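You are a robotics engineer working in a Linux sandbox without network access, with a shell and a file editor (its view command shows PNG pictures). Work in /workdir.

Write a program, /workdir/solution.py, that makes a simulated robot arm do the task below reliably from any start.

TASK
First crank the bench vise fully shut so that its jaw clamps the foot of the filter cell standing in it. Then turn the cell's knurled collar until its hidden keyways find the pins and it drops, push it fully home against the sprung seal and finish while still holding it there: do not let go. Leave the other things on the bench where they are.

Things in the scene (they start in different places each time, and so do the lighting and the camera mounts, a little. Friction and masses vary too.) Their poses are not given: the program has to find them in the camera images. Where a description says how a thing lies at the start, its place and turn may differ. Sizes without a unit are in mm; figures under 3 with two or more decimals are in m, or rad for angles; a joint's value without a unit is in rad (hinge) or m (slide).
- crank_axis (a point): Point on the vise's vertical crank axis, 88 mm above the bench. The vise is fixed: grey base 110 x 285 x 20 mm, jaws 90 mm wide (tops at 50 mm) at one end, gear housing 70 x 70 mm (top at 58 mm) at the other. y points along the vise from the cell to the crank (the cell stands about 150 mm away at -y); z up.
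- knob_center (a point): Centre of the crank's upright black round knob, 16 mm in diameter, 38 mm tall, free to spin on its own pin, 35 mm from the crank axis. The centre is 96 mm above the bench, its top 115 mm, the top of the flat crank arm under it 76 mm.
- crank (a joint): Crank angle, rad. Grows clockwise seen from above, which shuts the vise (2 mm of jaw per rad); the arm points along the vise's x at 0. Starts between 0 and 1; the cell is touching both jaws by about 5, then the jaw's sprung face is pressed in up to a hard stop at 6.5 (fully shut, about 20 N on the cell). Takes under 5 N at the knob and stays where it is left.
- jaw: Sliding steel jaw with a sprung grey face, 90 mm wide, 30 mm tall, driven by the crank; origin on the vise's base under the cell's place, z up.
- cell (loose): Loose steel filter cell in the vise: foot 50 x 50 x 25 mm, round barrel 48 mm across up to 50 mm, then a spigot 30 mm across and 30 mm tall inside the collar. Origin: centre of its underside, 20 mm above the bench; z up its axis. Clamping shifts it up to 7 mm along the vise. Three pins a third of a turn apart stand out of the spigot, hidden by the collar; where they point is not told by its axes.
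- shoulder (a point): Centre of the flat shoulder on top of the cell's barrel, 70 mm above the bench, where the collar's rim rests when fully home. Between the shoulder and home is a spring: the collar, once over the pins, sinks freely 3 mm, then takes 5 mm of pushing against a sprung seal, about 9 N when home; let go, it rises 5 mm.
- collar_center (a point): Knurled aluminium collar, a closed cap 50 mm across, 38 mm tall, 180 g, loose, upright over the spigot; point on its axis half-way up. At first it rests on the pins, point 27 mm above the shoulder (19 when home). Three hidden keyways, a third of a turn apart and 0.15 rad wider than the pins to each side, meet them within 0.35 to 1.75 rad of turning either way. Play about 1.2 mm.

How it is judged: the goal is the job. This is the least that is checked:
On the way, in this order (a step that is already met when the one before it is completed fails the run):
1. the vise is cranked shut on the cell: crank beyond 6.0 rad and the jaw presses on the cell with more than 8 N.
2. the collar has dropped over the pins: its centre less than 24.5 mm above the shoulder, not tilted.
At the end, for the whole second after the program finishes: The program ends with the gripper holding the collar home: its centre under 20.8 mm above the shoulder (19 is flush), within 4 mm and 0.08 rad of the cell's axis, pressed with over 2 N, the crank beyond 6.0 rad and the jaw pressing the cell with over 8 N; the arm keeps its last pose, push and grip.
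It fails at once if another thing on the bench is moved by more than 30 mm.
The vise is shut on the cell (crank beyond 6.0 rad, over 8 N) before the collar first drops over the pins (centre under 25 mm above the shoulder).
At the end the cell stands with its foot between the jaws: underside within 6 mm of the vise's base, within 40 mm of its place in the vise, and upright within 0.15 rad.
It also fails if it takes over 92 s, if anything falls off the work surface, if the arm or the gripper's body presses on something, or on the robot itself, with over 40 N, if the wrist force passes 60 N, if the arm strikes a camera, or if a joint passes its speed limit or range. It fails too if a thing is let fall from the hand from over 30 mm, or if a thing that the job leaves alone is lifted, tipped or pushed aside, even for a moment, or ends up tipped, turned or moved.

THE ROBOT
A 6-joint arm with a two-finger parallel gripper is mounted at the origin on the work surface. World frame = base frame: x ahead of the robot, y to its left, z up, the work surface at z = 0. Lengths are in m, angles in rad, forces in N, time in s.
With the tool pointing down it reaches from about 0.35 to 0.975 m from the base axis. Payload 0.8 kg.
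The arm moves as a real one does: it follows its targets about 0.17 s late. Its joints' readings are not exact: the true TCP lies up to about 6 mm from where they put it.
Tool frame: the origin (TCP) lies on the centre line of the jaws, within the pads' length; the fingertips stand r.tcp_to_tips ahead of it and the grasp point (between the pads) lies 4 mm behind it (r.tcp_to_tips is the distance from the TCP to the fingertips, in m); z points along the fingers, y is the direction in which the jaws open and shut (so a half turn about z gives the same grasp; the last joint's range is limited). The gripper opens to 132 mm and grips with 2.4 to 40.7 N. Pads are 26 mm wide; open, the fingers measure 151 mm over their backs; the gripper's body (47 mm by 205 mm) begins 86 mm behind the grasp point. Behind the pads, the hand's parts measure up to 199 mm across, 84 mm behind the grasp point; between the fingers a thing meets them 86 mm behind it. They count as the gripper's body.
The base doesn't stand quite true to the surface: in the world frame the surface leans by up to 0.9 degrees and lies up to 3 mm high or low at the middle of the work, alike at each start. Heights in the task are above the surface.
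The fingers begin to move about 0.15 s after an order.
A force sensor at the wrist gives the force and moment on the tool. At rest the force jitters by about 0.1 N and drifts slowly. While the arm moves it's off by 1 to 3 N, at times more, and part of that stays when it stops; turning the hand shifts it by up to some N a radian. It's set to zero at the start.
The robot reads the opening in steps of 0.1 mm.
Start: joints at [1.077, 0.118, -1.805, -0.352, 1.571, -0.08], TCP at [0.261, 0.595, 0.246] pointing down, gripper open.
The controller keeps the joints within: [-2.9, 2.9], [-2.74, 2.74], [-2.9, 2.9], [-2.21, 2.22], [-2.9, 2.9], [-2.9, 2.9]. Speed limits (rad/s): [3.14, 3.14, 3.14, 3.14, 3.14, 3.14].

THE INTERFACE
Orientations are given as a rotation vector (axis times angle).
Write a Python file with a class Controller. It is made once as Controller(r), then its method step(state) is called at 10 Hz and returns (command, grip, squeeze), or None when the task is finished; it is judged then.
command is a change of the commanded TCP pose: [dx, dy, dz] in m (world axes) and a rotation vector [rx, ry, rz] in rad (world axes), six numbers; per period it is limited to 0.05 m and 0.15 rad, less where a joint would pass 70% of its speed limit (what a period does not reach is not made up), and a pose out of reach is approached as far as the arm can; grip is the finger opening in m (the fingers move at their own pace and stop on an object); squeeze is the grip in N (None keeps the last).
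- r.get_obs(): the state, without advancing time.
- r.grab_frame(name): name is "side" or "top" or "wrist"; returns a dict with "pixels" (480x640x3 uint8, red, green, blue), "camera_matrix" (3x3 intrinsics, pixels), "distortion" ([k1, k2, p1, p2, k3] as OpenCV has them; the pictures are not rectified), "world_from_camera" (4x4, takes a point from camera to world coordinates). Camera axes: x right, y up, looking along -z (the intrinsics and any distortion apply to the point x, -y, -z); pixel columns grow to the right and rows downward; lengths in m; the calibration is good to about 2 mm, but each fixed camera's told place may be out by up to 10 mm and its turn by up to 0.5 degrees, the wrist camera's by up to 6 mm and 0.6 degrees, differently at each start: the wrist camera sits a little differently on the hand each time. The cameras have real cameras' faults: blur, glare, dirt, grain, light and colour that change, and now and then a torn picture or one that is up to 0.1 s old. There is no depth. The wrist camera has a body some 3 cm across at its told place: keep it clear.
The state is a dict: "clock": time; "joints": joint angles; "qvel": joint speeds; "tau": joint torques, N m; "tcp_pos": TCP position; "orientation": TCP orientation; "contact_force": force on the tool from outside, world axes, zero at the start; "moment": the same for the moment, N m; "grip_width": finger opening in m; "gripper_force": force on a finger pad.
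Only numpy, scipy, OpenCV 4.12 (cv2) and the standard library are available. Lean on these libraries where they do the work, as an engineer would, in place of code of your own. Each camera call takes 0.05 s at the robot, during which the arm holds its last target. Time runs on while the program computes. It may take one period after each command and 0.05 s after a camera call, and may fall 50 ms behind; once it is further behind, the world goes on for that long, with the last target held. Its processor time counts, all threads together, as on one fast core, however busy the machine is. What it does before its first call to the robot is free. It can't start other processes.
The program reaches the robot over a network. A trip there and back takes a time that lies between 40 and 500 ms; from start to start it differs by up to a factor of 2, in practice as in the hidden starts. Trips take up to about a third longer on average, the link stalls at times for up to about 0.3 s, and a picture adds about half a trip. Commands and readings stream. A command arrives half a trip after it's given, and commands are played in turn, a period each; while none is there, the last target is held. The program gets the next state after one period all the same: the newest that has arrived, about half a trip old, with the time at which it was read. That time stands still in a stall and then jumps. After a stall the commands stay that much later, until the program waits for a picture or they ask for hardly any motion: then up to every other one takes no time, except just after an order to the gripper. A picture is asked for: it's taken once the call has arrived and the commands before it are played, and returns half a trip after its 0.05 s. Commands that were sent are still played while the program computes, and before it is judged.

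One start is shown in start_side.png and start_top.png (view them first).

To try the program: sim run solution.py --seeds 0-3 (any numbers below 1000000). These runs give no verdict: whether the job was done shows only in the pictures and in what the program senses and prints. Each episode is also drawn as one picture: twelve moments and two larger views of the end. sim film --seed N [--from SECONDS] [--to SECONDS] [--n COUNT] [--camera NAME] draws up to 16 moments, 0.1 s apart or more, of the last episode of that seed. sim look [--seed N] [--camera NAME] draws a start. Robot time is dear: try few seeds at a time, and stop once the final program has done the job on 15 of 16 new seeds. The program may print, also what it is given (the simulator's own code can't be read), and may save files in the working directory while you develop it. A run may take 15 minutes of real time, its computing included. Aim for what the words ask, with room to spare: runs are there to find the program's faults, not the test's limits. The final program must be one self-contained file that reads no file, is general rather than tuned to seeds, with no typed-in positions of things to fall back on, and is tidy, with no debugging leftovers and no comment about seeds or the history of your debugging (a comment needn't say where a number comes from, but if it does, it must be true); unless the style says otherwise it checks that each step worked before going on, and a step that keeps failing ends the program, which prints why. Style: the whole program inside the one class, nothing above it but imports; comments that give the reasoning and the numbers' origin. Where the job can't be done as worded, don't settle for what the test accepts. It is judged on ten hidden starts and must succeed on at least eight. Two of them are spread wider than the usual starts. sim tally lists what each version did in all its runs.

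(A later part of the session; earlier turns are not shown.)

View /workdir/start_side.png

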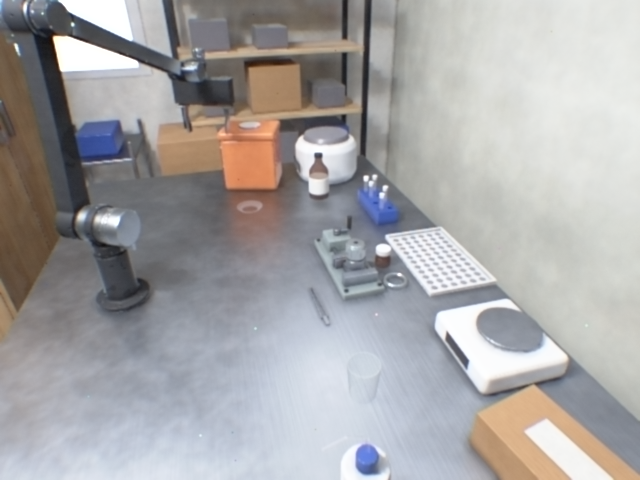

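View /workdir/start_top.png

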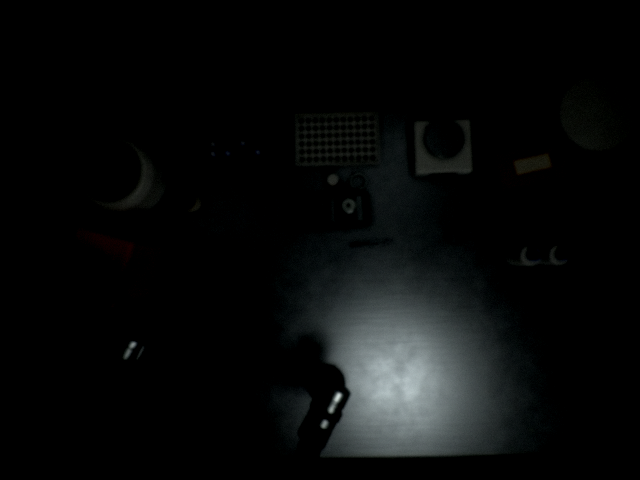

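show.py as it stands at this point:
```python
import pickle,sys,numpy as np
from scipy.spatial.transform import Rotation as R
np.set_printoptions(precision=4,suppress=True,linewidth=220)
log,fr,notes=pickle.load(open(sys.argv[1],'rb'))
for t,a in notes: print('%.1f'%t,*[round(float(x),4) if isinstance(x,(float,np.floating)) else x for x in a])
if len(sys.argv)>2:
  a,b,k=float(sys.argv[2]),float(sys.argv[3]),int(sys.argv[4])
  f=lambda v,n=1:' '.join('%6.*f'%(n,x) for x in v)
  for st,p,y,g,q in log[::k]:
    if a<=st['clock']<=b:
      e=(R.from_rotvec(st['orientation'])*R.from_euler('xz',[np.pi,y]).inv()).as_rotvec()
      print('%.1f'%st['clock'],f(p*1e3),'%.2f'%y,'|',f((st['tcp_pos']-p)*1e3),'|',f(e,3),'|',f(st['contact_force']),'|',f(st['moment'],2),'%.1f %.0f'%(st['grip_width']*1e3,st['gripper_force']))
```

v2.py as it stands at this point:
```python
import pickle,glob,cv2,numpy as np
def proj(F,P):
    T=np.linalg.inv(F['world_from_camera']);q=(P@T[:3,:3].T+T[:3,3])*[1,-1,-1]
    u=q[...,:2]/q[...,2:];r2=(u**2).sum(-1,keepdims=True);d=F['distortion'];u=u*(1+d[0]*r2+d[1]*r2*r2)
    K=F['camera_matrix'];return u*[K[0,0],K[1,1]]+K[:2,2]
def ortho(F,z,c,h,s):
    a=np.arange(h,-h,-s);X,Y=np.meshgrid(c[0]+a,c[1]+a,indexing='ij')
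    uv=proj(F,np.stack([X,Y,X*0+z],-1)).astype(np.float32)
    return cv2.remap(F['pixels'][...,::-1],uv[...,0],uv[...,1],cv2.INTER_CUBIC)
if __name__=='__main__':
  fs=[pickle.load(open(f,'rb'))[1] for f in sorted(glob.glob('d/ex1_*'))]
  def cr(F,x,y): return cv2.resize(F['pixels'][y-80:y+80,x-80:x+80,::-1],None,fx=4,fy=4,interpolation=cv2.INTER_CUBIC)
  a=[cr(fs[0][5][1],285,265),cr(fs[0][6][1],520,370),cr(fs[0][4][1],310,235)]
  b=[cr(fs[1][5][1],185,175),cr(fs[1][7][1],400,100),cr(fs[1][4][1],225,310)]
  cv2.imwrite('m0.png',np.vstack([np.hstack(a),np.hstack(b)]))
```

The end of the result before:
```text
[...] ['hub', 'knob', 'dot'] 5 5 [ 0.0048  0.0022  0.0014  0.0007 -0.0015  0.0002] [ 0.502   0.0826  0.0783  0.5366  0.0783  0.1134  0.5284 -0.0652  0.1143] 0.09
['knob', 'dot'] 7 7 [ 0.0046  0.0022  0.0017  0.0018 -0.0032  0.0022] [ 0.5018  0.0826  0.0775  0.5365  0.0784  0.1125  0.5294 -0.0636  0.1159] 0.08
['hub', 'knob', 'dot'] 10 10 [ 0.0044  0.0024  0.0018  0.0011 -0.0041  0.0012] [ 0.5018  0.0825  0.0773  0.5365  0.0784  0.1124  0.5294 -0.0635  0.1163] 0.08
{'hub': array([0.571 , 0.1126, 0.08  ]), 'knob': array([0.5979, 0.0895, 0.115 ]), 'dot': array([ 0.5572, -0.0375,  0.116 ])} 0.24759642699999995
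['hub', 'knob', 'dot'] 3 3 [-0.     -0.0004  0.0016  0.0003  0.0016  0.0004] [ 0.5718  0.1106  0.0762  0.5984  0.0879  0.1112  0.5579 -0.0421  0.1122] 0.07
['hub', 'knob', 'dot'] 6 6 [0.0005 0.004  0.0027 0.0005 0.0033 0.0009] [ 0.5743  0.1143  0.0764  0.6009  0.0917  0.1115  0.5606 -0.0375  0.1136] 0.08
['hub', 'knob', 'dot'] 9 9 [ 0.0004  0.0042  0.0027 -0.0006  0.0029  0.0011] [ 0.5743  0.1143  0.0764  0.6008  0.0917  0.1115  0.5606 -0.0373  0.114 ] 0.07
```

```bash
cd /workdir; cat solution.py harness.txt > dev.py; sim run dev.py --seeds 3-6 | tee out.txt; for f in $(grep -o '/workdir/d/run.*pkl' out.txt); do echo $f; python3 show.py $f; done
```

```text
seed 3: ran (51.86 s, 0.19 s of it while the program computed)
  peaks (forces smoothed over 0.04 s; joint_speed as a share of its limit): {'wrist_N': 15.28, 'joint_speed': 0.45}
  printed:
    Vise shut at 32.7 s: crank at 6.44 rad.
    Collar home at 50.4 s: 7.7 mm down, held with 14.8 N.
    /workdir/d/run_1799215595044.pkl
seed 4: ran (49.93 s, 0.17 s of it while the program computed)
  peaks (forces smoothed over 0.04 s; joint_speed as a share of its limit): {'wrist_N': 20.47, 'joint_speed': 0.45}
  printed:
    Vise shut at 31.7 s: crank at 6.48 rad.
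    Collar home at 48.4 s: 7.8 mm down, held with 15.2 N.
    /workdir/d/run_1799215591865.pkl
seed 5: ran (85.27 s, 1.22 s of it while the program computed)
  peaks (forces smoothed over 0.04 s; joint_speed as a share of its limit): {'wrist_N': 2.06, 'joint_speed': 0.46}
  printed:
    Gave up at 83.6 s: the vise was not found.
    /workdir/d/run_1799215625936.pkl
seed 6: ran (50.69 s, 0.25 s of it while the program computed)
  peaks (forces smoothed over 0.04 s; joint_speed as a share of its limit): {'wrist_N': 17.48, 'joint_speed': 0.45}
  printed:
    Vise shut at 31.2 s: crank at 6.50 rad.
    Collar home at 49.2 s: 7.9 mm down, held with 15.4 N.
    /workdir/d/run_1799215594192.pkl
seed 3 drawn, picture: /workdir/pics/film_8_3.png
seed 4 drawn, picture: /workdir/pics/film_8_4.png
seed 5 drawn, picture: /workdir/pics/film_8_5.png
seed 6 drawn, picture: /workdir/pics/film_8_6.png
4 run
/workdir/d/run_1799215595044.pkl
2.7 search {'hub': array([ 0.5376, -0.0503,  0.08  ]), 'knob': array([ 0.5716, -0.0464,  0.115 ]), 'dot': array([ 0.5688, -0.1964,  0.116 ])}
5.1 discs {'hub': array([ 0.1, -1.5]), 'knob': array([ 0.5, -1. ]), 'dot': array([ 0.3, -2.5])}
5.1 adj 3 3 [-0.     -0.0001  0.0006 -0.0004  0.0005  0.0001] [ 0.5371 -0.0515  0.0786  0.5718 -0.047   0.1136  0.5688 -0.1998  0.1146]
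7.1 discs {'hub': array([1.7, 1.4]), 'knob': array([1.5, 1.5]), 'dot': array([1.3, 1.9])}
7.1 adj 6 6 [ 0.0017  0.0011  0.0009 -0.0018  0.0001  0.0004] [ 0.5391 -0.052   0.0787  0.5738 -0.0474  0.1137  0.5708 -0.1997  0.1155]
9.2 discs {'hub': array([-0.2, -0.8]), 'knob': array([-0.5, -0.7]), 'dot': array([-0.6, -0.5])}
9.2 adj 9 9 [ 0.0006  0.0006  0.0002 -0.0021 -0.0034  0.0017] [ 0.5387 -0.0528  0.0799  0.5731 -0.0481  0.1148  0.5704 -0.1992  0.1171]
11.3 discs {'hub': array([-0.2, -0.1]), 'knob': array([-0.2, -0.2]), 'dot': array([-0.1, -0. ])}
11.3 adj 12 12 [ 0.0004  0.0007  0.0001 -0.0024 -0.0042  0.0041] [ 0.5385 -0.0529  0.0801  0.5729 -0.0482  0.115   0.5706 -0.199   0.1172]
14.8 grasp True 0.0157 [ 0.0004 -0.0001  0.0005] [-0.081   0.0263 -0.0532]
31.4 crank 0.0817 6.4608
32.7 discs {'hub': array([0.2, 0.1]), 'knob': array([-0.3,  0.6]), 'dot': array([-0. , -0.3])}
36.8 grasp True 0.0503 [0.0004 0.0002 0.0005] [ 0.0132  0.0079 -0.0141]
45.6 drop True -1.2757
50.4 home True [-4.4909  1.9072 14.8114]
/workdir/d/run_1799215591865.pkl
2.8 search {'hub': array([0.6009, 0.0148, 0.08  ]), 'knob': array([ 0.6248, -0.0102,  0.115 ]), 'dot': array([ 0.5691, -0.1272,  0.116 ])}
5.3 discs {'hub': array([-0.9, -1. ]), 'knob': array([-1.7, -0.6]), 'dot': array([-1.1,  0. ])}
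5.3 adj 3 3 [ 0.     -0.0005  0.002   0.0006  0.0018  0.0005] [ 0.5992  0.0152  0.0752  0.6231 -0.0102  0.1102  0.5663 -0.1299  0.1112]
7.4 discs {'hub': array([ 2.2, -0.1]), 'knob': array([ 1.9, -0. ]), 'dot': array([2. , 0.6])}
7.4 adj 6 6 [ 0.0019 -0.001   0.0018  0.0001  0.0021  0.001 ] [ 0.6003  0.0137  0.0748  0.6242 -0.0117  0.1098  0.5677 -0.131   0.112 ]
9.4 discs {'hub': array([ 0.3, -0.4]), 'knob': array([ 0. , -0.3]), 'dot': array([-0.1, -0.2])}
9.4 adj 9 9 [ 0.0016 -0.0009  0.0019 -0.0012  0.0008 -0.0012] [ 0.6004  0.0135  0.0748  0.6242 -0.0119  0.1098  0.5675 -0.131   0.1123]
11.5 discs {'hub': array([0. , 0.1]), 'knob': array([-0.1, -0.1]), 'dot': array([ 0., -0.])}
11.5 adj 12 12 [ 0.0015 -0.0009  0.0018 -0.0012  0.0006 -0.0012] [ 0.6004  0.0135  0.0748  0.6242 -0.012   0.1099  0.5675 -0.1309  0.1124]
15.0 grasp True 0.0157 [0.0004 0.0002 0.0005] [-0.1655  0.1051  0.0128]
30.4 crank 0.5945 6.4989
31.7 discs {'hub': array([-0.1, -0.1]), 'knob': array([0.1, 0.5]), 'dot': array([-0.5, -1.8])}
35.8 grasp True 0.0504 [0.0004 0.0002 0.0005] [ 0.1783  0.1253 -0.1423]
43.9 drop True -1.1036
48.4 home True [-6.0136  1.4141 15.227 ]
/workdir/d/run_1799215625936.pkl
2.9 search {'hub': array([0.498 , 0.2009, 0.08  ]), 'knob': array([0.5159, 0.1698, 0.115 ]), 'dot': array([0.4872, 0.0528, 0.116 ])}
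5.7 discs {'hub': array([-5.2,  4.9]), 'dot': array([-4.9,  6.4])}
5.7 adj 2 2 [ 0.0001 -0.0001 -0.     -0.0001 -0.0001 -0.    ] [0.4929 0.2056 0.08   0.5118 0.1761 0.115  0.4824 0.0591 0.116 ]
7.6 discs {'hub': array([ 3.3, -5.1]), 'dot': array([ 3.2, -4.7])}
7.6 adj 4 4 [-0.0004 -0.0045 -0.0005 -0.0028  0.0017  0.0007] [0.4906 0.201  0.0789 0.5134 0.1743 0.1139 0.4801 0.0536 0.1154]
9.7 discs {'hub': array([0. , 0.5]), 'dot': array([0. , 0.6])}
9.7 adj 6 6 [-0.0003 -0.004   0.0004 -0.003   0.0014  0.0029] [0.4907 0.2019 0.0771 0.5129 0.1749 0.1121 0.4804 0.0532 0.1139]
12.2 discs {'hub': array([-0.2,  0.5]), 'dot': array([-0.5,  0.2])}
12.2 adj 8 8 [-0.0001 -0.0037  0.0008 -0.0035  0.0013  0.007 ] [0.4904 0.2024 0.076  0.5126 0.1753 0.111  0.4806 0.0527 0.113 ]
13.6 discs {'hub': array([-0. ,  0.1]), 'dot': array([-0.1, -0.2])}
13.6 adj 10 10 [-0.     -0.0038  0.0008 -0.0032  0.0014  0.0072] [0.4904 0.2024 0.0758 0.5125 0.1753 0.1108 0.4807 0.0527 0.1132]
15.6 discs {'hub': array([ 0. , -0.1]), 'knob': array([ 3.8, -3.5]), 'dot': array([ 0., -0.])}
15.6 adj 13 13 [-0.0002 -0.004   0.0008 -0.0025  0.0009  0.0074] [0.4903 0.2024 0.0758 0.5162 0.172  0.1107 0.4807 0.0528 0.1133]
17.9 discs {'hub': array([-0.,  0.]), 'dot': array([0., 0.])}
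17.9 adj 15 15 [-0.0002 -0.004   0.0008 -0.0025  0.0008  0.0074] [0.4903 0.2024 0.0758 0.5162 0.172  0.1107 0.4807 0.0528 0.1133]
19.8 search {'hub': array([ 0.6042, -0.028 ,  0.08  ]), 'knob': array([ 0.5891, -0.0582,  0.115 ]), 'dot': array([0.4894, 0.0518, 0.116 ])}
22.4 discs {'dot': array([-3.9,  5.4])}
22.4 adj 1 1 [ 0. -0. -0. -0. -0.  0.] [ 0.6045 -0.0274  0.08    0.5888 -0.0587  0.115   0.4855  0.0572  0.116 ]
24.6 discs {'dot': array([ 1.4, -4.8])}
24.6 adj 2 2 [-0.0011 -0.0039 -0.0006 -0.0025  0.0007  0.0003] [ 0.6045 -0.0274  0.0795  0.5888 -0.0587  0.1145  0.4819  0.0537  0.1154]
26.7 discs {'dot': array([ 0.8, -0.4])}
26.7 adj 3 3 [-0.0009 -0.0038  0.0001 -0.0026 -0.0007  0.0031] [ 0.6045 -0.0274  0.0779  0.5888 -0.0587  0.1129  0.4814  0.0534  0.1137]
28.9 discs {'dot': array([0.1, 0.3])}
28.9 adj 4 4 [-0.0008 -0.0039 -0.0001 -0.0024 -0.0011  0.0065] [ 0.6045 -0.0274  0.0781  0.5888 -0.0587  0.1131  0.4813  0.0532  0.1139]
30.5 discs {'dot': array([0.1, 0.1])}
30.5 adj 5 5 [-0.0008 -0.0039 -0.0001 -0.0024 -0.001   0.0069] [ 0.6045 -0.0274  0.0781  0.5888 -0.0587  0.1131  0.4813  0.0532  0.1139]
32.8 discs {'dot': array([-0.1, -0.2])}
32.8 adj 6 6 [-0.0009 -0.004  -0.0001 -0.0022 -0.0013  0.0077] [ 0.6045 -0.0274  0.0781  0.5888 -0.0587  0.1131  0.4813  0.0531  0.1138]
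34.6 discs {'dot': array([-0.,  0.])}
34.6 adj 7 7 [-0.0009 -0.004  -0.0001 -0.0022 -0.0013  0.0077] [ 0.6045 -0.0274  0.078   0.5888 -0.0587  0.113   0.4812  0.0531  0.1138]
36.2 search {'hub': array([0.5002, 0.2027, 0.08  ]), 'knob': array([0.5311, 0.2097, 0.115 ]), 'dot': array([0.4893, 0.0547, 0.116 ])}
38.9 discs {'hub': array([-7.4,  3.1]), 'dot': array([-7.1,  4.6])}
38.9 adj 2 2 [ 0.0001 -0.     -0.     -0.     -0.0001 -0.    ] [0.4929 0.2058 0.08   0.5278 0.2094 0.115  0.4824 0.0592 0.116 ]
40.8 discs {'hub': array([ 3.3, -5.2]), 'dot': array([ 3.2, -4.8])}
40.8 adj 4 4 [-0.0005 -0.0046 -0.0005 -0.0028  0.0018  0.0008] [0.4906 0.201  0.079  0.5247 0.2087 0.114  0.4801 0.0537 0.1156]
43.1 discs {'hub': array([0.1, 0.4]), 'dot': array([0.1, 0.6])}
43.1 adj 6 6 [-0.0002 -0.0039  0.0004 -0.0033  0.0016  0.0027] [0.4907 0.202  0.0771 0.525  0.2087 0.1121 0.4804 0.0532 0.114 ]
45.4 discs {'hub': array([-0.2,  0.5]), 'dot': array([-0.4,  0.2])}
45.4 adj 8 8 [-0.     -0.0036  0.001  -0.0038  0.0015  0.0062] [0.4904 0.2025 0.0758 0.5249 0.2087 0.1108 0.4806 0.0527 0.1131]
46.9 discs {'hub': array([-0.1, -0.1]), 'dot': array([-0.1, -0.1])}
46.9 adj 10 10 [-0.     -0.0036  0.0009 -0.0038  0.0014  0.0065] [0.4904 0.2025 0.0758 0.5248 0.2087 0.1108 0.4806 0.0527 0.1131]
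48.9 discs {'hub': array([ 0. , -0.2]), 'dot': array([ 0.1, -0. ])}
48.9 adj 12 12 [ 0.0001 -0.0036  0.001  -0.0039  0.0018  0.0068] [0.4904 0.2025 0.0757 0.5248 0.2087 0.1107 0.4806 0.0527 0.1131]
51.0 discs {'hub': array([ 0.1, -0.1]), 'dot': array([ 0.1, -0. ])}
51.0 adj 14 14 [ 0.     -0.0036  0.0009 -0.0037  0.0016  0.0069] [0.4904 0.2025 0.0756 0.5248 0.2087 0.1106 0.4806 0.0527 0.1131]
52.6 search {'hub': array([0.4967, 0.2037, 0.08  ]), 'knob': array([0.5076, 0.1677, 0.115 ]), 'dot': array([0.4848, 0.0547, 0.116 ])}
55.3 discs {'hub': array([-4. ,  2.2]), 'dot': array([-2.6,  4.5])}
55.3 adj 2 2 [ 0.0001 -0.0001 -0.     -0.0001 -0.0001 -0.    ] [0.4927 0.2057 0.08   0.5055 0.1731 0.115  0.4823 0.0591 0.116 ]
57.2 discs {'hub': array([ 3.4, -5.1]), 'dot': array([ 3.2, -4.7])}
57.2 adj 4 4 [-0.0004 -0.0045 -0.0005 -0.0029  0.0018  0.0008] [0.4906 0.201  0.079  0.507  0.1701 0.114  0.4801 0.0537 0.1156]
59.3 discs {'hub': array([-0. ,  0.4]), 'dot': array([0.1, 0.6])}
59.3 adj 6 6 [-0.0002 -0.004   0.0002 -0.0031  0.002   0.0028] [0.4906 0.2018 0.0775 0.5067 0.1707 0.1125 0.4804 0.0533 0.1144]
61.7 discs {'hub': array([-0.1,  0.6]), 'dot': array([-0.4,  0.4])}
61.7 adj 8 8 [-0.     -0.0037  0.0009 -0.0037  0.0017  0.0061] [0.4904 0.2025 0.0759 0.5064 0.1713 0.1109 0.4806 0.0527 0.1132]
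63.1 discs {'hub': array([-0. ,  0.1]), 'dot': array([-0.1, -0.1])}
63.1 adj 10 10 [ 0.     -0.0037  0.0009 -0.0035  0.0017  0.0062] [0.4904 0.2025 0.0758 0.5064 0.1714 0.1108 0.4806 0.0527 0.1133]
65.2 discs {'hub': array([ 0.1, -0.2]), 'dot': array([0.1, 0.1])}
65.2 adj 12 12 [ 0.0001 -0.0037  0.001  -0.0037  0.0019  0.0067] [0.4903 0.2025 0.0757 0.5064 0.1714 0.1107 0.4806 0.0527 0.1133]
67.3 discs {'hub': array([ 0.1, -0. ]), 'dot': array([0.1, 0.1])}
67.3 adj 14 14 [ 0.     -0.0037  0.0009 -0.0034  0.0018  0.0067] [0.4903 0.2025 0.0757 0.5064 0.1714 0.1107 0.4806 0.0528 0.1133]
68.9 search {'hub': array([0.4953, 0.1993, 0.08  ]), 'knob': array([0.5022, 0.1621, 0.115 ]), 'dot': array([0.4865, 0.0521, 0.116 ])}
71.7 discs {'hub': array([-2.5,  6.5]), 'dot': array([-4.2,  7. ])}
71.7 adj 2 2 [ 0.0001 -0.0001 -0.     -0.0001 -0.0001 -0.    ] [0.4928 0.2056 0.08   0.5002 0.1714 0.115  0.4823 0.059  0.116 ]
73.6 discs {'hub': array([ 3.4, -5.1]), 'knob': array([7. , 0.9]), 'dot': array([ 3.2, -4.6])}
73.6 adj 4 5 [0.0035 0.0011 0.0032 0.0005 0.0028 0.0012] [0.4938 0.2114 0.0506 0.5064 0.179  0.0858 0.4817 0.0451 0.0866]
75.7 discs {'dot': array([-3.5, -3.6])}
75.7 adj 6 6 [-0.     -0.0038  0.0003 -0.0029  0.002   0.0035] [0.4907 0.2023 0.0761 0.5023 0.1733 0.1112 0.4804 0.0529 0.1129]
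77.9 discs {'hub': array([-0.1,  0.2]), 'dot': array([-0.3,  0. ])}
77.9 adj 8 8 [ 0.0002 -0.0038  0.0007 -0.0026  0.0024  0.0063] [0.4905 0.2025 0.0761 0.5021 0.1735 0.1112 0.4806 0.0527 0.1129]
79.3 discs {'hub': array([ 0., -0.]), 'dot': array([-0. , -0.1])}
79.3 adj 10 10 [ 0.0002 -0.0039  0.0007 -0.0024  0.0024  0.0063] [0.4905 0.2025 0.0761 0.5021 0.1735 0.1112 0.4806 0.0527 0.1129]
81.3 discs {'hub': array([ 0.1, -0.4]), 'dot': array([ 0.1, -0. ])}
81.3 adj 12 12 [ 0.0003 -0.0036  0.0008 -0.0037  0.0026  0.0069] [0.4904 0.2025 0.0759 0.5021 0.1736 0.1109 0.4806 0.0527 0.1131]
83.6 discs {'hub': array([-0., -0.]), 'dot': array([0.1, 0.1])}
83.6 adj 14 14 [ 0.0002 -0.0037  0.0008 -0.0035  0.0024  0.0069] [0.4904 0.2025 0.0759 0.5021 0.1736 0.1109 0.4807 0.0527 0.1131]
/workdir/d/run_1799215594192.pkl
2.9 search {'hub': array([0.4829, 0.111 , 0.08  ]), 'knob': array([0.5028, 0.081 , 0.115 ]), 'dot': array([ 0.4831, -0.038 ,  0.116 ])}
5.4 discs {'hub': array([ 1.8, -1.9]), 'knob': array([ 1. , -0.9]), 'dot': array([ 1.6, -2.7])}
5.4 adj 3 3 [-0.     -0.0001  0.0004  0.0002  0.0003  0.0001] [ 0.4845  0.1094  0.0792  0.5037  0.0802  0.1142  0.4846 -0.0412  0.1152]
7.5 discs {'hub': array([-0.6,  0.8]), 'knob': array([-0.7,  0.7]), 'dot': array([-0.8,  1.5])}
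7.5 adj 6 6 [0.0001 0.0005 0.0003 0.0015 0.0015 0.0004] [ 0.4848  0.1102  0.0796  0.5039  0.0809  0.1146  0.485  -0.0392  0.117 ]
9.5 discs {'hub': array([ 0.1, -0.5]), 'knob': array([-0.3, -0.2]), 'dot': array([-0.2, -0.1])}
9.5 adj 9 9 [-0.0004  0.0006  0.0002  0.0001 -0.0003  0.0003] [ 0.4846  0.1099  0.08    0.5037  0.0807  0.1151  0.4849 -0.039   0.1178]
11.6 discs {'hub': array([-0.1, -0.1]), 'knob': array([-0.1, -0.2]), 'dot': array([-0. , -0.1])}
11.6 adj 12 12 [-0.0004  0.0005 -0.      0.0001 -0.0002  0.0011] [ 0.4845  0.1098  0.0804  0.5036  0.0806  0.1154  0.4849 -0.0389  0.118 ]
15.1 grasp True 0.0157 [0.0003 0.0003 0.0005] [-0.0413  0.2724  0.0736]
29.8 crank 0.9946 6.5155
31.2 discs {'hub': array([-0. , -0.1]), 'knob': array([-0.1,  0.4]), 'dot': array([-0. , -1.3])}
35.2 grasp True 0.05 [0.0004 0.0002 0.0005] [ 0.0052 -0.0174 -0.2512]
44.8 drop True -1.4009
49.2 home True [-6.7557  2.7777 15.4017]
```

```bash
cd /workdir; cat > cr.py <<'E'
import pickle,sys,cv2,numpy as np
from v2 import proj
log,fr,notes=pickle.load(open(sys.argv[1],'rb'))
P=np.array(eval(sys.argv[2]));ims=[]
for f,t in fr[:9]:
    u=proj(f,P); c=cv2.getRectSubPix(f['pixels'],(120,120),tuple(map(float,u)))[...,::-1]
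    ims.append(cv2.resize(c,None,fx=4,fy=4,interpolation=cv2.INTER_CUBIC))
while len(ims)%3: ims.append(ims[0]*0)
cv2.imwrite('m1.png',np.vstack([np.hstack(ims[i:i+3]) for i in range(0,len(ims),3)]))
cv2.imwrite('m0.png',np.hstack([fr[i][0]['pixels'][...,::-1] for i in (0,1,2)]))
E
python3 cr.py d/run_1799215625936.pkl '[.505,.19,.1]'; python3 show.py d/run_1799215594192.pkl 35 60 2 | tail -72
```

View /workdir/m1.png

View /workdir/m0.png

```text
49.2 home True [-6.7557  2.7777 15.4017]
35.2  484.8  -43.7   99.8 1.01 |    0.6    0.2    0.7 |  0.000 -0.000  0.000 |    0.2   -0.3   -0.6 |  -0.04  -0.02   0.00 50.0 10
35.4  484.5  -43.7   99.3 1.01 |    0.8    0.2    1.2 |  0.001 -0.000 -0.000 |    0.2   -0.4   -0.5 |  -0.04  -0.01   0.01 50.0 10
35.5  484.2  -43.6   98.8 1.01 |    1.1    0.2    1.6 |  0.001 -0.001 -0.000 |   -0.1   -0.3   -0.0 |  -0.02   0.04   0.01 50.0 10
35.8  483.9  -43.6   98.4 1.01 |    1.5    0.1    1.9 |  0.001 -0.002 -0.000 |   -0.9   -0.1    1.8 |   0.01   0.21   0.00 50.0 10
36.0  483.6  -43.6   98.1 1.01 |    2.0    0.1    2.2 |  0.001 -0.003 -0.000 |   -1.2   -0.1    3.0 |   0.02   0.27   0.01 50.0 10
36.2  483.2  -43.5   97.8 1.01 |    2.3    0.0    2.4 |  0.001 -0.004 -0.000 |   -1.1   -0.1    4.3 |   0.02   0.27   0.01 50.0 10
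36.4  482.9  -43.5   97.6 1.01 |    2.6    0.0    2.5 |  0.001 -0.005 -0.000 |   -0.7   -0.2    5.2 |  -0.00   0.18  -0.00 50.0 10
36.4  482.6  -43.5   97.3 1.01 |    2.9    0.0    2.8 |  0.001 -0.005 -0.001 |   -0.7   -0.2    5.3 |   0.00   0.18   0.01 50.0 10
36.8  482.3  -43.4   97.2 1.01 |    3.1   -0.0    2.9 |  0.000 -0.006 -0.000 |   -0.9   -0.1    6.3 |   0.00   0.24  -0.00 50.0 10
37.0  482.3  -43.4   97.4 1.01 |    3.2   -0.0    2.7 |  0.000 -0.007 -0.000 |   -1.3   -0.0    6.8 |   0.02   0.30  -0.00 50.0 10
37.2  482.2  -43.4   97.6 1.01 |    3.3   -0.0    2.5 |  0.000 -0.007 -0.001 |   -1.2   -0.0    7.1 |   0.01   0.28  -0.00 50.0 10
37.4  482.1  -43.4   97.8 0.99 |    3.4   -0.0    2.2 |  0.000 -0.007  0.019 |   -1.2   -0.2    7.0 |   0.02   0.29  -0.00 50.0 10
37.6  482.0  -43.4   98.1 0.95 |    3.5   -0.1    2.0 | -0.000 -0.007  0.058 |   -1.3   -0.1    7.1 |   0.02   0.28   0.02 50.0 10
37.8  482.0  -43.4   98.3 0.91 |    3.5   -0.3    1.8 | -0.001 -0.007  0.069 |   -0.2   -0.3    6.6 |  -0.02   0.20   0.03 50.0 10
38.0  481.9  -43.4   98.5 0.87 |    3.5   -0.6    1.6 | -0.002 -0.007  0.070 |   -0.8    0.0    7.2 |  -0.02   0.20   0.04 50.0 10
38.2  481.9  -43.4   98.8 0.83 |    3.4   -1.0    1.3 | -0.004 -0.006  0.070 |   -0.9   -0.4    7.2 |   0.00   0.21   0.04 50.0 10
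38.4  481.8  -43.4   99.0 0.79 |    3.3   -1.3    1.0 | -0.005 -0.005  0.070 |   -1.0   -1.0    7.1 |  -0.00   0.22   0.04 50.0 10
38.6  481.8  -43.5   99.3 0.75 |    3.3   -1.2    0.7 | -0.005 -0.005  0.070 |   -1.0   -0.4    7.1 |  -0.00   0.24   0.05 50.0 10
38.8  481.8  -43.5   99.5 0.71 |    3.1   -1.2    0.5 | -0.005 -0.005  0.069 |    0.3   -0.8    6.7 |  -0.03   0.08   0.03 50.0 10
39.0  481.8  -43.5   99.7 0.67 |    2.9   -1.1    0.3 | -0.005 -0.004  0.072 |    0.2   -0.6    5.9 |  -0.03   0.05   0.04 50.0 10
39.2  481.7  -43.5   99.8 0.63 |    2.8   -1.0    0.2 | -0.005 -0.003  0.069 |   -0.4   -0.3    6.3 |  -0.03   0.05   0.03 50.0 10
39.4  481.7  -43.5   99.9 0.59 |    2.6   -1.0    0.1 | -0.005 -0.003  0.071 |    0.0   -0.6    5.6 |  -0.03   0.04   0.04 50.0 10
39.6  481.7  -43.5  100.1 0.55 |    2.5   -0.9   -0.0 | -0.004 -0.003  0.069 |    0.3   -0.7    5.7 |  -0.04   0.05   0.05 50.0 10
39.8  481.7  -43.5  100.2 0.51 |    2.4   -0.7   -0.1 | -0.004 -0.003  0.071 |   -0.1   -0.9    5.6 |  -0.04   0.06   0.04 50.0 10
40.0  481.7  -43.6  100.3 0.47 |    2.4   -0.6   -0.2 | -0.003 -0.002  0.069 |    0.3   -0.7    5.3 |  -0.03   0.06   0.06 50.0 10
40.2  481.7  -43.6  100.4 0.43 |    2.3   -0.4   -0.3 | -0.003 -0.002  0.071 |    0.0   -1.1    6.5 |  -0.05   0.05   0.04 50.0 10
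40.4  481.7  -43.7  100.5 0.39 |    2.3   -0.3   -0.4 | -0.002 -0.002  0.069 |   -0.1   -0.8    5.0 |  -0.04   0.04   0.04 50.0 10
40.6  481.7  -43.7  100.5 0.35 |    2.2   -0.0   -0.5 | -0.002 -0.002  0.069 |    0.3   -1.1    5.4 |  -0.04   0.03   0.04 50.0 10
40.8  481.7  -43.7  100.6 0.31 |    2.1    0.2   -0.5 | -0.001 -0.002  0.072 |   -0.2   -0.8    5.0 |  -0.05   0.04   0.05 50.0 10
41.0  481.7  -43.8  100.7 0.27 |    2.1    0.4   -0.6 |  0.000 -0.002  0.072 |    0.4   -1.1    5.2 |  -0.05   0.02   0.04 50.0 10
41.2  481.7  -43.8  100.7 0.23 |    2.1    0.7   -0.6 |  0.001 -0.002  0.077 |    0.3   -1.2    4.8 |  -0.06  -0.01   0.05 50.0 10
41.4  481.9  -43.9  100.3 0.19 |    1.6    1.2    0.0 |  0.005 -0.002  0.074 |    5.7   -1.4   -0.4 |  -0.21  -1.02   0.05 50.0 10
41.6  482.3  -43.9   99.8 0.15 |    1.0    1.4    0.8 |  0.006 -0.002  0.076 |    6.2   -1.6   -0.6 |  -0.18  -1.16   0.05 50.0 10
41.8  482.7  -44.0   99.3 0.11 |    0.7    1.5    1.3 |  0.006 -0.003  0.077 |    6.7   -1.6   -0.3 |  -0.18  -1.19   0.06 50.0 10
42.0  483.0  -44.1   98.7 0.07 |    0.3    1.6    1.9 |  0.006 -0.003  0.076 |    5.8   -1.5   -1.1 |  -0.16  -1.15   0.06 50.0 10
42.2  483.4  -44.2   98.2 0.03 |    0.0    1.7    2.4 |  0.006 -0.003  0.075 |    5.8   -1.2   -0.7 |  -0.15  -1.04   0.05 50.0 10
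42.4  483.6  -44.2   97.8 -0.01 |   -0.2    1.2    2.5 |  0.002 -0.003  0.075 |    3.3   -1.6    2.5 |  -0.05  -0.54   0.05 50.0 10
42.6  483.6  -44.3   97.9 -0.05 |    0.3    1.3    2.1 | -0.003 -0.002  0.077 |   -0.5   -0.7    6.8 |  -0.01   0.21   0.07 50.0 10
42.8  483.6  -44.3   98.2 -0.09 |    0.9    1.4    1.8 | -0.002 -0.004  0.079 |    0.1   -0.6    8.1 |  -0.02   0.14   0.07 50.0 10
43.0  483.6  -44.4   98.5 -0.13 |    0.9    1.4    1.5 | -0.002 -0.004  0.077 |    0.1   -1.3    7.1 |  -0.02   0.04   0.07 50.0 10
43.2  483.6  -44.4   98.7 -0.17 |    0.9    1.5    1.3 | -0.002 -0.004  0.078 |    0.4   -1.2    7.1 |  -0.01   0.04   0.08 50.0 10
43.4  483.6  -44.5   98.9 -0.21 |    0.9    1.5    1.0 | -0.002 -0.004  0.078 |    0.8   -1.3    6.7 |  -0.02   0.02   0.07 50.0 10
43.6  483.7  -44.5   99.2 -0.25 |    0.8    1.6    0.8 | -0.002 -0.004  0.077 |    0.9   -1.0    6.7 |  -0.01   0.01   0.07 50.0 10
43.6  483.7  -44.6   99.3 -0.29 |    0.8    1.6    0.7 | -0.002 -0.004  0.112 |    0.4   -1.2    7.0 |  -0.01   0.01   0.07 50.0 10
44.0  483.7  -44.7   99.4 -0.33 |    0.3    2.3    0.0 | -0.001 -0.002  0.075 |    0.6   -1.8    5.5 |  -0.04  -0.14   0.05 50.0 10
44.2  483.8  -44.8   99.4 -0.37 |   -0.0    2.3   -0.2 |  0.000 -0.001  0.074 |    2.9   -2.1    4.0 |  -0.08  -0.53   0.03 50.0 10
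44.4  484.1  -44.8   99.2 -0.41 |   -0.6    1.7   -0.3 |  0.002  0.000  0.077 |    4.1   -2.1    1.7 |  -0.09  -0.86  -0.00 50.0 10
44.6  484.4  -44.9   98.7 -0.45 |   -1.1    1.7   -0.1 |  0.004  0.001  0.078 |    5.8   -1.6    0.2 |  -0.09  -1.16   0.02 50.0 10
44.8  484.6  -45.0   98.0 -0.39 |   -1.6    1.7    0.2 |  0.003  0.002 -0.021 |    7.0   -2.1   -0.7 |  -0.14  -1.22   0.05 50.0 10
45.0  484.7  -45.1   97.2 -0.39 |   -1.7    1.8    0.6 |  0.002  0.003 -0.030 |    4.6   -2.1    1.3 |  -0.10  -0.91   0.03 49.6 30
45.2  484.6  -45.1   96.4 -0.39 |   -1.4    1.7    0.6 |  0.001  0.004 -0.005 |    2.8   -1.4    2.8 |  -0.01  -0.48  -0.03 49.6 30
45.4  484.5  -45.2   95.7 -0.39 |   -0.9    1.7    0.7 |  0.000  0.004  0.001 |    1.4   -1.3    2.9 |   0.02  -0.23  -0.04 49.6 30
45.6  484.2  -45.2   94.9 -0.39 |   -0.4    1.6    0.8 |  0.003  0.003  0.001 |    0.1   -0.4    3.8 |   0.17   0.06  -0.04 49.6 30
45.8  483.9  -45.1   94.2 -0.39 |    0.0    1.5    1.0 |  0.004  0.003  0.001 |   -1.1    0.3    4.4 |   0.29   0.29  -0.01 49.6 30
46.0  483.5  -45.1   93.4 -0.39 |    0.5    1.4    1.4 |  0.005  0.002  0.001 |   -2.1    0.8    4.3 |   0.40   0.49  -0.00 49.6 30
46.2  483.1  -45.0   92.6 -0.39 |    1.1    1.2    2.0 |  0.004  0.001  0.001 |   -2.6    1.1    4.2 |   0.50   0.59   0.01 49.6 30
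46.4  482.6  -44.8   91.6 -0.39 |    2.0    1.0    2.8 |  0.004 -0.001  0.002 |   -3.1    1.5    4.2 |   0.61   0.70   0.02 49.6 30
46.6  482.2  -44.7   90.7 -0.39 |    2.9    0.8    3.7 |  0.003 -0.003  0.001 |   -3.5    1.8    4.3 |   0.69   0.76   0.02 49.6 30
46.8  481.7  -44.5   89.7 -0.39 |    3.5    0.6    4.4 |  0.003 -0.004  0.001 |   -3.8    1.9    5.0 |   0.70   0.85   0.02 49.6 30
47.0  481.2  -44.4   88.7 -0.39 |    4.0    0.4    4.9 |  0.003 -0.006  0.001 |   -3.7    1.9    5.5 |   0.71   0.85   0.02 49.6 30
47.2  480.7  -44.2   87.8 -0.39 |    4.6    0.2    5.5 |  0.002 -0.007  0.001 |   -3.9    1.9    5.9 |   0.70   0.84   0.03 49.6 30
47.4  480.2  -44.1   86.9 -0.39 |    5.1    0.1    6.1 |  0.002 -0.009  0.001 |   -4.7    2.0    7.8 |   0.74   1.03   0.02 49.6 30
47.5  479.6  -43.9   86.0 -0.39 |    5.9   -0.2    6.8 |  0.001 -0.011  0.001 |   -5.7    2.5    9.7 |   0.79   1.28   0.03 49.6 30
47.8  478.9  -43.7   85.3 -0.39 |    6.6   -0.4    7.4 |  0.001 -0.013  0.000 |   -6.0    2.3   10.8 |   0.80   1.38   0.02 49.6 30
47.9  478.3  -43.5   84.7 -0.39 |    7.3   -0.6    8.0 |  0.001 -0.014  0.000 |   -6.5    2.4   11.9 |   0.83   1.50   0.02 49.6 30
47.9  478.2  -43.5   84.7 -0.39 |    7.3   -0.6    8.1 |  0.001 -0.014  0.000 |   -6.5    2.4   11.9 |   0.83   1.50   0.02 49.6 30
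48.4  477.8  -43.3   84.5 -0.39 |    7.8   -0.8    8.1 | -0.000 -0.018  0.000 |   -6.6    2.4   13.2 |   0.83   1.50   0.03 49.6 30
48.6  477.4  -43.2   84.4 -0.39 |    8.3   -1.0    8.2 | -0.000 -0.019  0.000 |   -6.9    2.5   14.0 |   0.83   1.56   0.02 49.6 30
48.8  477.0  -43.0   84.3 -0.39 |    8.7   -1.1    8.3 | -0.000 -0.019  0.000 |   -6.7    2.5   14.1 |   0.82   1.51   0.02 49.6 30
49.0  476.6  -42.9   84.3 -0.39 |    9.1   -1.3    8.3 | -0.001 -0.020 -0.000 |   -6.5    2.4   14.6 |   0.83   1.51   0.02 49.6 30
49.2  476.4  -42.8   84.3 -0.39 |    9.3   -1.4    8.3 | -0.001 -0.021 -0.000 |   -6.6    2.5   15.1 |   0.83   1.50   0.03 49.6 30
```

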